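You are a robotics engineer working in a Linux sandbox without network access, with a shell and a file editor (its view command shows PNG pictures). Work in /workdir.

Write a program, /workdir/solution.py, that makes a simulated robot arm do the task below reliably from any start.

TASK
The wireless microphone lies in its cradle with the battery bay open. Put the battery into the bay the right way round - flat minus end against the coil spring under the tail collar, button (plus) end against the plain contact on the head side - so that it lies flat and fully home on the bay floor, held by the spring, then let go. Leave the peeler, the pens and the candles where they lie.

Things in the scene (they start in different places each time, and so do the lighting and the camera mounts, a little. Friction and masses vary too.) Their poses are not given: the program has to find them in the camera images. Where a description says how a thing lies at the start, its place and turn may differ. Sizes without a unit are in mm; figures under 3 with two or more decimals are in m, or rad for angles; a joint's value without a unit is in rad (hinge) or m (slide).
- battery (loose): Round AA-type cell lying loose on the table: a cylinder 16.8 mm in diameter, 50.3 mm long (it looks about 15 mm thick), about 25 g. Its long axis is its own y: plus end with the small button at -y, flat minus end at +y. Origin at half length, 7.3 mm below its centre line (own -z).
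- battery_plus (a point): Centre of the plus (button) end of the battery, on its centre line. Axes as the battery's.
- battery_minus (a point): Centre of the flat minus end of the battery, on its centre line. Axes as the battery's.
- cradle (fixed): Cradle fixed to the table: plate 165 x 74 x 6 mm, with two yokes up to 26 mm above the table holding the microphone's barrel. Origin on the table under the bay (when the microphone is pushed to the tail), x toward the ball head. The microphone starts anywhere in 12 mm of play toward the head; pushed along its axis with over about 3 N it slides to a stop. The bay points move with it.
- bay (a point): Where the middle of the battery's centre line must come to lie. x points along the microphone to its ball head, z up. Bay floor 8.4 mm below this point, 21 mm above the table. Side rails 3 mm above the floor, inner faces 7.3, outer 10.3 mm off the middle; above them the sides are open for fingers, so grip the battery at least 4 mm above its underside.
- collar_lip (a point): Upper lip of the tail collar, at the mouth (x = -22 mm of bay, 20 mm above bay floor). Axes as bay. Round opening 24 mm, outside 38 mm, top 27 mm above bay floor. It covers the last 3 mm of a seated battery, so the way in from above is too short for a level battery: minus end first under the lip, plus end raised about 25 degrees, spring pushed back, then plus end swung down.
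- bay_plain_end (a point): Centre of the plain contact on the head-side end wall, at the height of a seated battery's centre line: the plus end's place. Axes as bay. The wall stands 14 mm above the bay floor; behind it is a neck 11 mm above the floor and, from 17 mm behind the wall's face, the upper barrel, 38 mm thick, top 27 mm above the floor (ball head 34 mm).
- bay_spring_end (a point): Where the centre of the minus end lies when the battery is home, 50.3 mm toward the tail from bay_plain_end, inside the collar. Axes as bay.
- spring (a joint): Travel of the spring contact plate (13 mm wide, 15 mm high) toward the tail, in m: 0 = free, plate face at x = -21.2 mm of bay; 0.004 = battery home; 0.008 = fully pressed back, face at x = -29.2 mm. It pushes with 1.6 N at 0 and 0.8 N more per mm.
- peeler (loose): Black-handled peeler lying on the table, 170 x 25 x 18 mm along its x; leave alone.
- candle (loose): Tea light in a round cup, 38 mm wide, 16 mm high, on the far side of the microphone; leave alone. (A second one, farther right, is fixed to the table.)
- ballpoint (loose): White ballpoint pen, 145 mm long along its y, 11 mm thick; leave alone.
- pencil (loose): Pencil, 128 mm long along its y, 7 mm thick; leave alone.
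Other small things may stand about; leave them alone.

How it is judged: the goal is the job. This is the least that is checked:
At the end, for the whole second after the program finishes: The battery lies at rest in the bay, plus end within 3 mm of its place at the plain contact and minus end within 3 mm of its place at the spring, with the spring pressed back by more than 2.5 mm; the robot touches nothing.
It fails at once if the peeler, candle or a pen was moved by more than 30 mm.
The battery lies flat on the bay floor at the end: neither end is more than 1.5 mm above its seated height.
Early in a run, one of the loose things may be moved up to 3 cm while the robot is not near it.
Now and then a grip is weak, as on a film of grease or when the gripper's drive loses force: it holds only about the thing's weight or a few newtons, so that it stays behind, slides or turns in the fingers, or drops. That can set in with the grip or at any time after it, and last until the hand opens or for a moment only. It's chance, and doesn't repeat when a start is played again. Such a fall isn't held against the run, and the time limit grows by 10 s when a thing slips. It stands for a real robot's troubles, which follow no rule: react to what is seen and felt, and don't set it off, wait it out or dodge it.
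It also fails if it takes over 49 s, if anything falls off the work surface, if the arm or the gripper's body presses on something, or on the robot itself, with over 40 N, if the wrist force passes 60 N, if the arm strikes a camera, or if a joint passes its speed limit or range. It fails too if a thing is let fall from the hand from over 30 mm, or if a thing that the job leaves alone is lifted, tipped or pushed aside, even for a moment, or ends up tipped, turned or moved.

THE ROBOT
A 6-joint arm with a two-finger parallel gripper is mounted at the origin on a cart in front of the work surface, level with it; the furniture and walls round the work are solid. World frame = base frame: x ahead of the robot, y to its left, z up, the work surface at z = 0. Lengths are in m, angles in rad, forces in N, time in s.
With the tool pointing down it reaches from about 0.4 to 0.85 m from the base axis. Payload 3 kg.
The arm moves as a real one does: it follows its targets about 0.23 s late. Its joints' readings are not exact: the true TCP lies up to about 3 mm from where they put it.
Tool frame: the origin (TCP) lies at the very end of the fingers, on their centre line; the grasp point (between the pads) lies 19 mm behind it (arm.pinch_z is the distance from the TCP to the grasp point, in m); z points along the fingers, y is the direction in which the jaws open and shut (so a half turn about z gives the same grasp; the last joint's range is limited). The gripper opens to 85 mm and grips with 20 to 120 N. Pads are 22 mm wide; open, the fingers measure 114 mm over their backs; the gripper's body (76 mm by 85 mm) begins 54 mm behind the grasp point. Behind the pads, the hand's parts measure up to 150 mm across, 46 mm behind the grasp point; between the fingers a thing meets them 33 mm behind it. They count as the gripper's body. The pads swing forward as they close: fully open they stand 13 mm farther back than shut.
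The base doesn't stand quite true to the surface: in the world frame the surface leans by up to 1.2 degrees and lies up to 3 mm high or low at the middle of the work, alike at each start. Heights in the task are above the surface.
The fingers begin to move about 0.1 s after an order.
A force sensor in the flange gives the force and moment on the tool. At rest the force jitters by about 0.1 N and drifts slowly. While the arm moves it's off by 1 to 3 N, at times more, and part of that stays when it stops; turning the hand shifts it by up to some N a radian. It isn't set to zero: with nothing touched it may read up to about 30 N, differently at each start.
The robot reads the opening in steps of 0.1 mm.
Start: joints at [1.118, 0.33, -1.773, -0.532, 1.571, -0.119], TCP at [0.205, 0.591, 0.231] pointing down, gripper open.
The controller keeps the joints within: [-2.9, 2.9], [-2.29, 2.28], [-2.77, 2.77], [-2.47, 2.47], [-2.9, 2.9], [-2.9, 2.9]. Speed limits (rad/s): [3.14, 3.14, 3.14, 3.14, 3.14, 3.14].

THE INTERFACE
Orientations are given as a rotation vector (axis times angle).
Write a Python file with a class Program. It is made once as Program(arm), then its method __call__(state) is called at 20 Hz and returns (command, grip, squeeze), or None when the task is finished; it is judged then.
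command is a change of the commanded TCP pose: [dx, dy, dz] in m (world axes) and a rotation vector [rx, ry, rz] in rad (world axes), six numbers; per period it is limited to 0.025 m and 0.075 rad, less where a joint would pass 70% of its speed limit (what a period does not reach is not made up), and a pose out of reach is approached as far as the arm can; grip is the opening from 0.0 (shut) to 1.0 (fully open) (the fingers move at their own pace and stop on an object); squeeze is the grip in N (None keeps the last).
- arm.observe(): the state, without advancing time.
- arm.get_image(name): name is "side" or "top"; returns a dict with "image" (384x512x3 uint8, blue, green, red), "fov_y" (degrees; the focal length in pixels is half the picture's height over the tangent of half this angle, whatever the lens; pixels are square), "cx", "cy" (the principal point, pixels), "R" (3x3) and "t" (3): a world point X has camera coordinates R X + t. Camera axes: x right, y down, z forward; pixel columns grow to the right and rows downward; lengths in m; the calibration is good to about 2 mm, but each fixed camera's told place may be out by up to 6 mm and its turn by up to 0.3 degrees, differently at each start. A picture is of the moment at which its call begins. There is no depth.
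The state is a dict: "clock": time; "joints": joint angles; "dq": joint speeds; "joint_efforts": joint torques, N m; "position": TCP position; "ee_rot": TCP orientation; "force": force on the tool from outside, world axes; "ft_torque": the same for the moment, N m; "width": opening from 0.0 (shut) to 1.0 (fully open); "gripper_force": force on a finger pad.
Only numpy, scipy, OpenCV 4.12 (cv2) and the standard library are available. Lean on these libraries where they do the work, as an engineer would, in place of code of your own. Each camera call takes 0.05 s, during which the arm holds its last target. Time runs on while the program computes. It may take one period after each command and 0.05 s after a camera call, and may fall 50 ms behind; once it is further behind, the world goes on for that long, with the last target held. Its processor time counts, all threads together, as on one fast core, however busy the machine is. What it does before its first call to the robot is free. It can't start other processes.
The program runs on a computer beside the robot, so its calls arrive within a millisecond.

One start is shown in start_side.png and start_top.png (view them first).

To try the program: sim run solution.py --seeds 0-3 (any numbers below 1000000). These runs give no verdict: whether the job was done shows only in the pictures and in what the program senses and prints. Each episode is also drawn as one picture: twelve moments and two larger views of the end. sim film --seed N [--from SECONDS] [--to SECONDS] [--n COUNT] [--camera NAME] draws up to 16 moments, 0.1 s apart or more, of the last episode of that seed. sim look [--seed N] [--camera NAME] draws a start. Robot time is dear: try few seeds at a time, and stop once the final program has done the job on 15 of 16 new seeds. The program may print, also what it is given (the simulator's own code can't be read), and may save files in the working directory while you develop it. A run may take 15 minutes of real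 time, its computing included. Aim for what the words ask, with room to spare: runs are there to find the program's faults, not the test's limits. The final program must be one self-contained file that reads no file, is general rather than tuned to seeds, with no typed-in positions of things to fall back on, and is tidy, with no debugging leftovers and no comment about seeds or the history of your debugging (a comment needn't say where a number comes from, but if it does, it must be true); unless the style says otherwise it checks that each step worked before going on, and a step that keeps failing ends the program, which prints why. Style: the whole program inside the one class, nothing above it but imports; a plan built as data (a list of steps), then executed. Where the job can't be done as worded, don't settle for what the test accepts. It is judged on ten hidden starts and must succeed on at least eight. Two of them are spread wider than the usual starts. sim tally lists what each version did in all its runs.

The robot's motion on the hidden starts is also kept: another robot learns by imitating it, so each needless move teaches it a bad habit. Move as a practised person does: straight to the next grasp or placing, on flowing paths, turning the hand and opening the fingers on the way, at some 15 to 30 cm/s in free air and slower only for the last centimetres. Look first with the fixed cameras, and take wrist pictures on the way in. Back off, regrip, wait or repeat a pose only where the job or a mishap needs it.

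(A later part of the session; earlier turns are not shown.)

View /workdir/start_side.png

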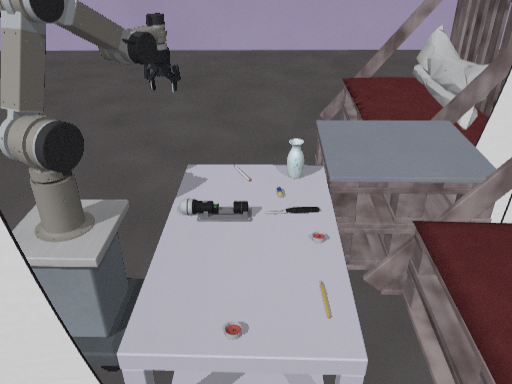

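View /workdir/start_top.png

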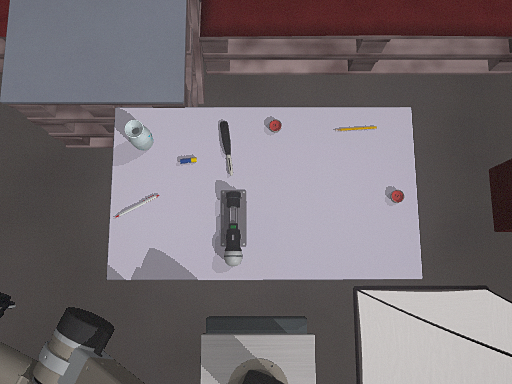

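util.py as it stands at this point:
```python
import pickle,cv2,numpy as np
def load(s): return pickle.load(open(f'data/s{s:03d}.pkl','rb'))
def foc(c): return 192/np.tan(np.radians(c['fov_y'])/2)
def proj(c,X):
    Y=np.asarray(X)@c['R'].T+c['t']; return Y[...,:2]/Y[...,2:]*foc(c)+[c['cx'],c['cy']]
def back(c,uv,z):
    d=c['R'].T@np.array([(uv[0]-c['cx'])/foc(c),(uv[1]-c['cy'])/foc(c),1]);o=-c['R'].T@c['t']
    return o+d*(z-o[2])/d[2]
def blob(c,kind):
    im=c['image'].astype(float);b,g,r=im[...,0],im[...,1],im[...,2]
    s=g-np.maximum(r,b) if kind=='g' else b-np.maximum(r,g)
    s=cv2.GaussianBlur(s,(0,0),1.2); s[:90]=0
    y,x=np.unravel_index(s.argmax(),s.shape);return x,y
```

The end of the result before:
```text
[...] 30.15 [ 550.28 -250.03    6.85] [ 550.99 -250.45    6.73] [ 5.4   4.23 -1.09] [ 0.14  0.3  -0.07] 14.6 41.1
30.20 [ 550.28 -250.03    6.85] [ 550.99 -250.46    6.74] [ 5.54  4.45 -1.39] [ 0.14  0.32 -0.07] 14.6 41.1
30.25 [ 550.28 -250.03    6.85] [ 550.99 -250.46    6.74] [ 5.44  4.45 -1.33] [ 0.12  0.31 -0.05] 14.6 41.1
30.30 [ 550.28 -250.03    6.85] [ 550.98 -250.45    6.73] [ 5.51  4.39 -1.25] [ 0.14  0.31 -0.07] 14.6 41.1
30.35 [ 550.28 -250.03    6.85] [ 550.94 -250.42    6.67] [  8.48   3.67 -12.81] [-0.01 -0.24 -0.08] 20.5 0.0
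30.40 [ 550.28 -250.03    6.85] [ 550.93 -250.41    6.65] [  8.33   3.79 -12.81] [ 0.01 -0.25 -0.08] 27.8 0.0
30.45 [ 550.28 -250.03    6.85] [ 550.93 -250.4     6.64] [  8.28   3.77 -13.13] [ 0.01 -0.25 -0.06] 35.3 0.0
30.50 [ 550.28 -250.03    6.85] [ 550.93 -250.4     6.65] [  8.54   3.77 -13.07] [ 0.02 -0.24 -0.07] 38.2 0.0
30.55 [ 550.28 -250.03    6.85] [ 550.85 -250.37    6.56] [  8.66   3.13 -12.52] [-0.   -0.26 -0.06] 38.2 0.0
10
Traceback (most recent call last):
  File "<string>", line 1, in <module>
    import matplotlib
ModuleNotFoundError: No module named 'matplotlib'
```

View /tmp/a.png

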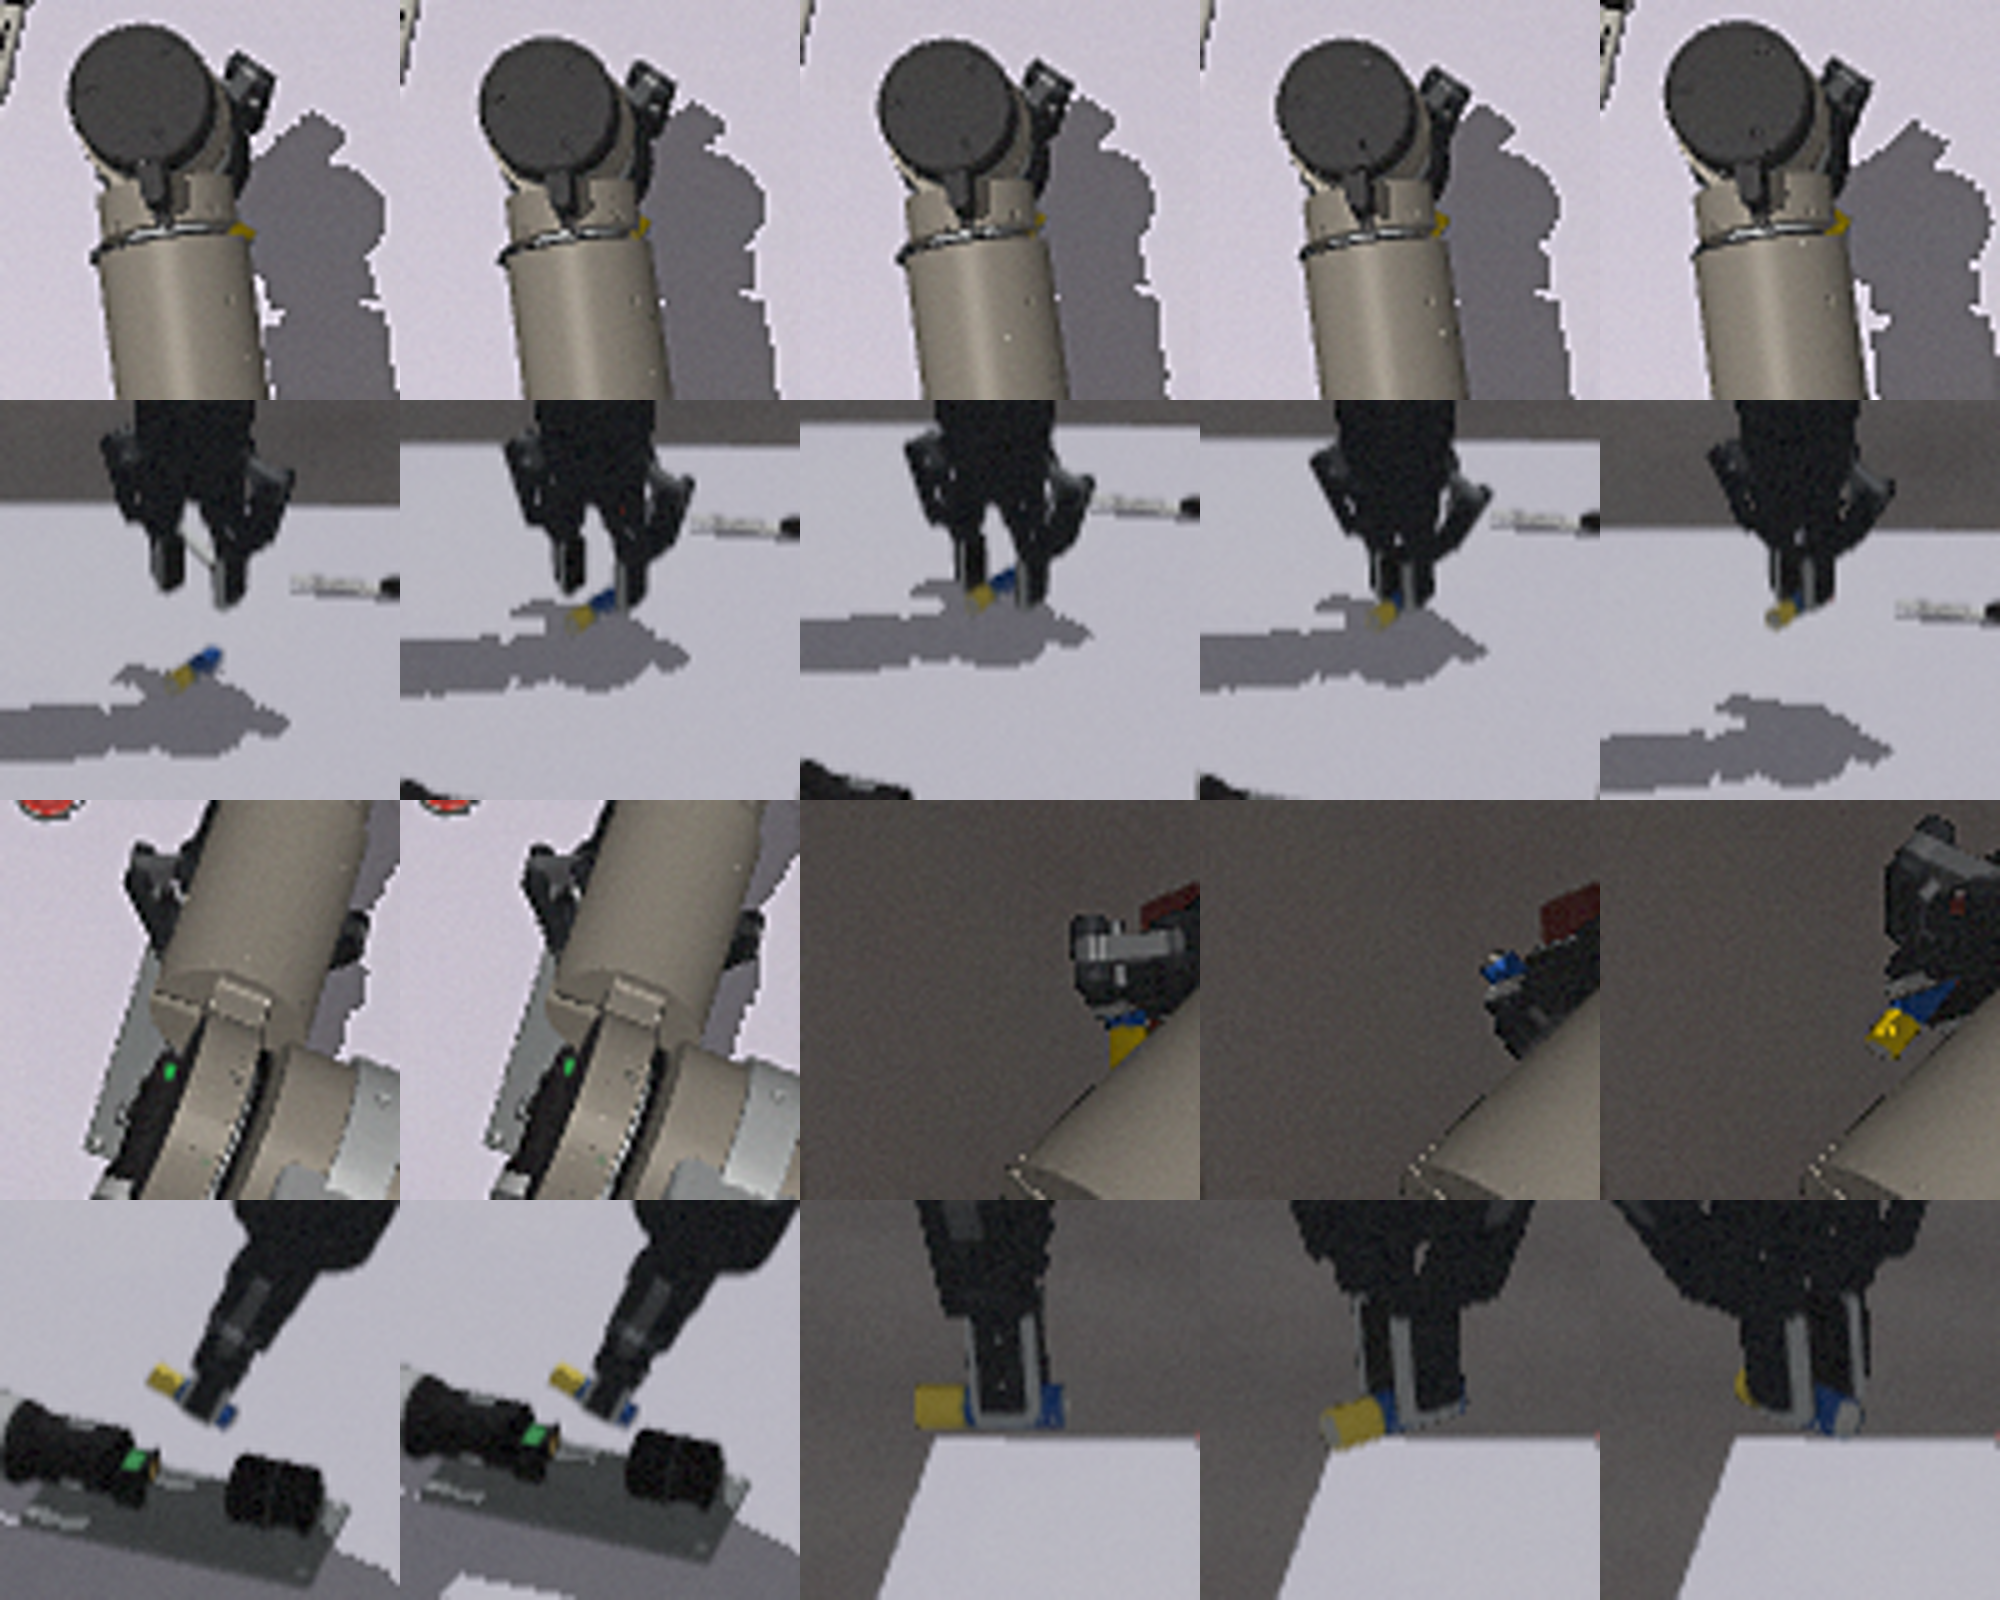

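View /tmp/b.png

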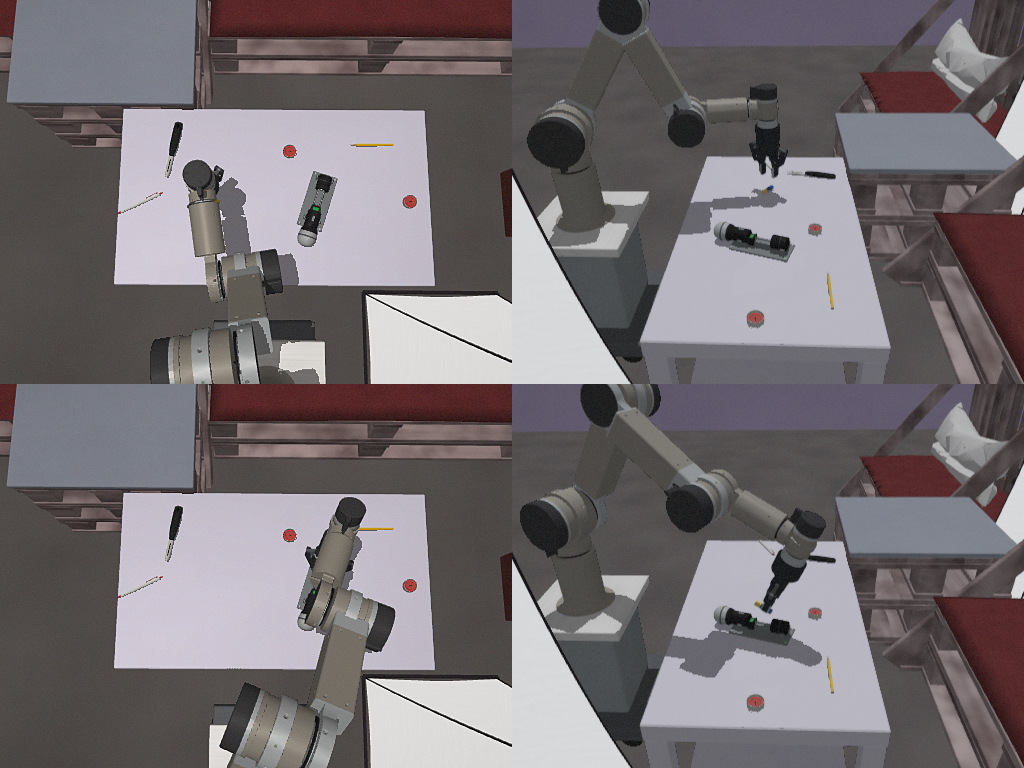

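```bash
cd /workdir; cat >> util.py <<'E'
from scipy.spatial.transform import Rotation as Rot
np.set_printoptions(precision=2,suppress=True,linewidth=220)
def plot(panels,fn,t,W=1600,H=220,marks=()):
    out=[]
    for name,Y in panels:
        Y=np.array(Y,float).reshape(len(t),-1);im=np.full((H,W,3),255,np.uint8);lo,hi=np.nanmin(Y),np.nanmax(Y)+1e-9
        X=lambda q:(50+(np.array(q)-t[0])/(t[-1]-t[0])*(W-60)).astype(int);Z=lambda y:(H-15-(np.array(y)-lo)/(hi-lo)*(H-30)).astype(int)
        for q in range(int(t[0])+1,int(t[-1])+1): cv2.line(im,(int(X(q)),0),(int(X(q)),H),(230,)*3);cv2.putText(im,str(q),(int(X(q)),H-3),0,.35,(0,0,0))
        st=10**np.floor(np.log10((hi-lo)/2.5));st*=2 if (hi-lo)/st>12 else 1
        for y in np.arange(np.ceil(lo/st),hi/st)*st: cv2.line(im,(50,int(Z(y))),(W,int(Z(y))),(230,)*3);cv2.putText(im,'%g'%round(y,3),(2,int(Z(y))+3),0,.35,(0,0,0))
        for q,n in marks: cv2.line(im,(int(X(q)),0),(int(X(q)),H),(150,150,150));cv2.putText(im,n,(int(X(q))+2,26),0,.4,(90,90,90))
        for k in range(Y.shape[1]): cv2.polylines(im,[np.c_[X(t),Z(Y[:,k])].astype(np.int32)],False,[(0,0,220),(0,160,0),(220,0,0),(0,0,0),(200,0,200),(0,160,200)][k],1,cv2.LINE_AA)
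        cv2.putText(im,name,(55,12),0,.45,(0,0,0));out.append(im)
    cv2.imwrite(fn,np.vstack(out))
E
python3 - <<'E'
from util import *
from scipy.optimize import least_squares
log,ims=pickle.load(open('data/ex1_0.pkl','rb'))
g=lambda k:np.array([l[k] for l in log]);t=g('clock');cp=g('cp');p=g('position')
def sim(x):
    d,tau,tau2=x;tt=np.arange(0,t[-1],.005);idx=np.clip(np.searchsorted(t,tt,'right')-1,0,None);u=cp[idx]
    from scipy.signal import lfilter
    for ta in(tau,tau2):
        a=np.exp(-.005/ta);u=lfilter([1-a],[1,-a],u-cp[0],axis=0)+cp[0]
    return np.array([np.interp(t-d,tt,u[:,k]) for k in range(3)]).T
r=least_squares(lambda x:(sim(x)-p).ravel()*1e3,[.15,.08,.02],bounds=(.001,1),loss='soft_l1');print(r.x*1e3)
er=(Rot.from_rotvec(g('ee_rot'))*Rot.from_rotvec(g('cR')).inv()).as_rotvec()
plot([('p',p*1e3),('err vs model',np.clip((p-sim(r.x))*1e3,-4,4)),('rot err deg',np.clip(np.degrees(er),-.5,.5)),('F',np.clip(g('force')-g('force')[0],-10,10)),('M',np.clip(g('ft_torque')-g('ft_torque')[0],-.5,.5))],'/tmp/a.png',t)
# kinematics (product of exponentials with guessed axes)
q=g('joints');R=Rot.from_rotvec(g('ee_rot'))
import itertools
for s2,s3,s4,s5,s6 in itertools.product([1,-1],repeat=5):
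    M=Rot.from_euler('z',q[:,0])*Rot.from_euler('y',s2*q[:,1]+s3*q[:,2]+s4*q[:,3])
    for a5,a6 in (('z','x'),('z','y'),('x','z'),('x','y')):
        N=M*Rot.from_euler(a5,s5*q[:,4])*Rot.from_euler(a6,s6*q[:,5]);D=N.inv()*R
        e=(D*D[0].inv()).magnitude().max()
        if e<.02: print(s2,s3,s4,s5,s6,a5,a6,e,D[0].as_matrix())
E
```

View /tmp/a.png

```text
[130.03 123.97   3.12]
1 -1 1 1 -1 z y 2.2107102539403598e-15 [[ 0. -1. -0.]
 [ 0.  0. -1.]
 [ 1.  0.  0.]]
```

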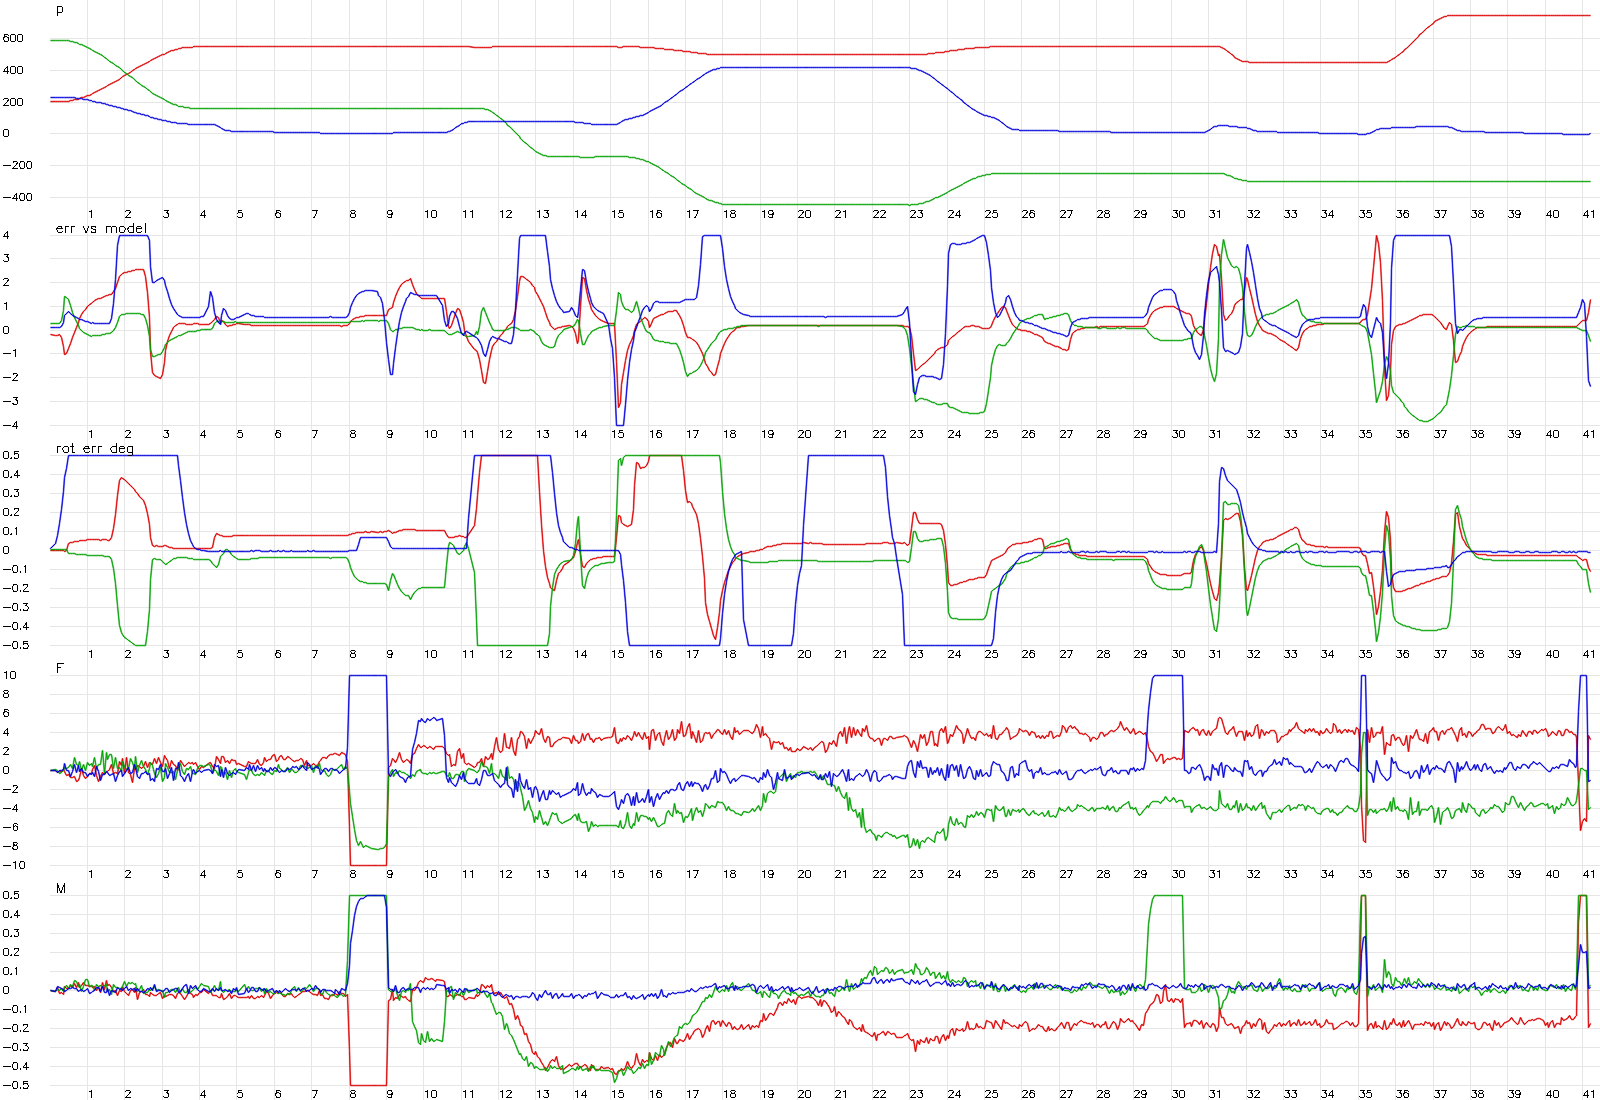

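```bash
cd /workdir; cat > kin.py <<'E'
from util import *
from scipy.optimize import least_squares
log,ims=pickle.load(open('data/ex1_0.pkl','rb'))
g=lambda k,log=log:np.array([l[k] for l in log])
D=np.array([[0,-1,0],[0,0,-1],[1,0,0.]])
def frames(q):
    q=np.atleast_2d(q);A=Rot.from_euler('z',q[:,0]);B=A*Rot.from_euler('y',q[:,1]);C=B*Rot.from_euler('y',-q[:,2]);E=C*Rot.from_euler('y',q[:,3]);F=E*Rot.from_euler('z',q[:,4]);G=F*Rot.from_euler('y',-q[:,5])
    return [x.as_matrix() for x in (A,B,C,E,F,G)]
Fs=frames(g('joints'));A=np.concatenate(Fs,2).reshape(-1,18);L=np.linalg.lstsq(A,g('position').ravel(),rcond=1e-9)[0]
def fk(q):
    F=frames(q);return np.concatenate(F,2)@L,F[-1]@D
def ik(p,R,q):
    q=q.copy()
    for i in range(5):
        Q=q+np.vstack([np.zeros(6),np.eye(6)*1e-6]);P,M=fk(Q);e=np.c_[P-p,(Rot.from_matrix(M)*R.inv()).as_rotvec()]
        q-=np.linalg.solve(((e[1:]-e[0])/1e-6).T,e[0])
    return q
if __name__=='__main__':
    print(L.reshape(6,3)*1e3,np.abs(A@L-g('position').ravel()).max())
    t=g('clock');q=g('joints');qc=np.array([ik(l['cp'],Rot.from_rotvec(l['cR']),l['joints']) for l in log])
    from scipy.signal import lfilter
    def sim(x,c):
        d,ta=x[:2];tt=np.arange(0,t[-1],.005);u=c[np.clip(np.searchsorted(t,tt,'right')-1,0,None)]
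        a=np.exp(-.005/ta);u=lfilter([1-a],[1,-a],u-c[0])+c[0]
        return np.interp(t-d,tt,u)
    P=[]
    for j in range(6):
        r=least_squares(lambda x:(sim(x,qc[:,j])-q[:,j])*1e3,[.13,.12],bounds=(.001,1),loss='soft_l1');print(r.x*1e3)
        P.append((f'j{j+1} err mrad, vel*20',np.clip(np.c_[-r.fun,g('dq')[:,j]*20],-8,8)))
    plot(P,'/tmp/a.png',t)
E
python3 kin.py
```

View /tmp/a.png

```text
[[  -0.     18.55  275.52]
 [   0.     18.55  361.9 ]
 [  -0.     18.55  314.84]
 [  -0.     18.55  116.01]
 [   0.   -113.45  116.01]
 [   0.   -113.45   -0.  ]] 1.3322676295501878e-15
[132.47 122.29]
[146.83 130.08]
[130.24 126.67]
[125.96 128.6 ]
[227.87  87.91]
[124.71 130.28]
```

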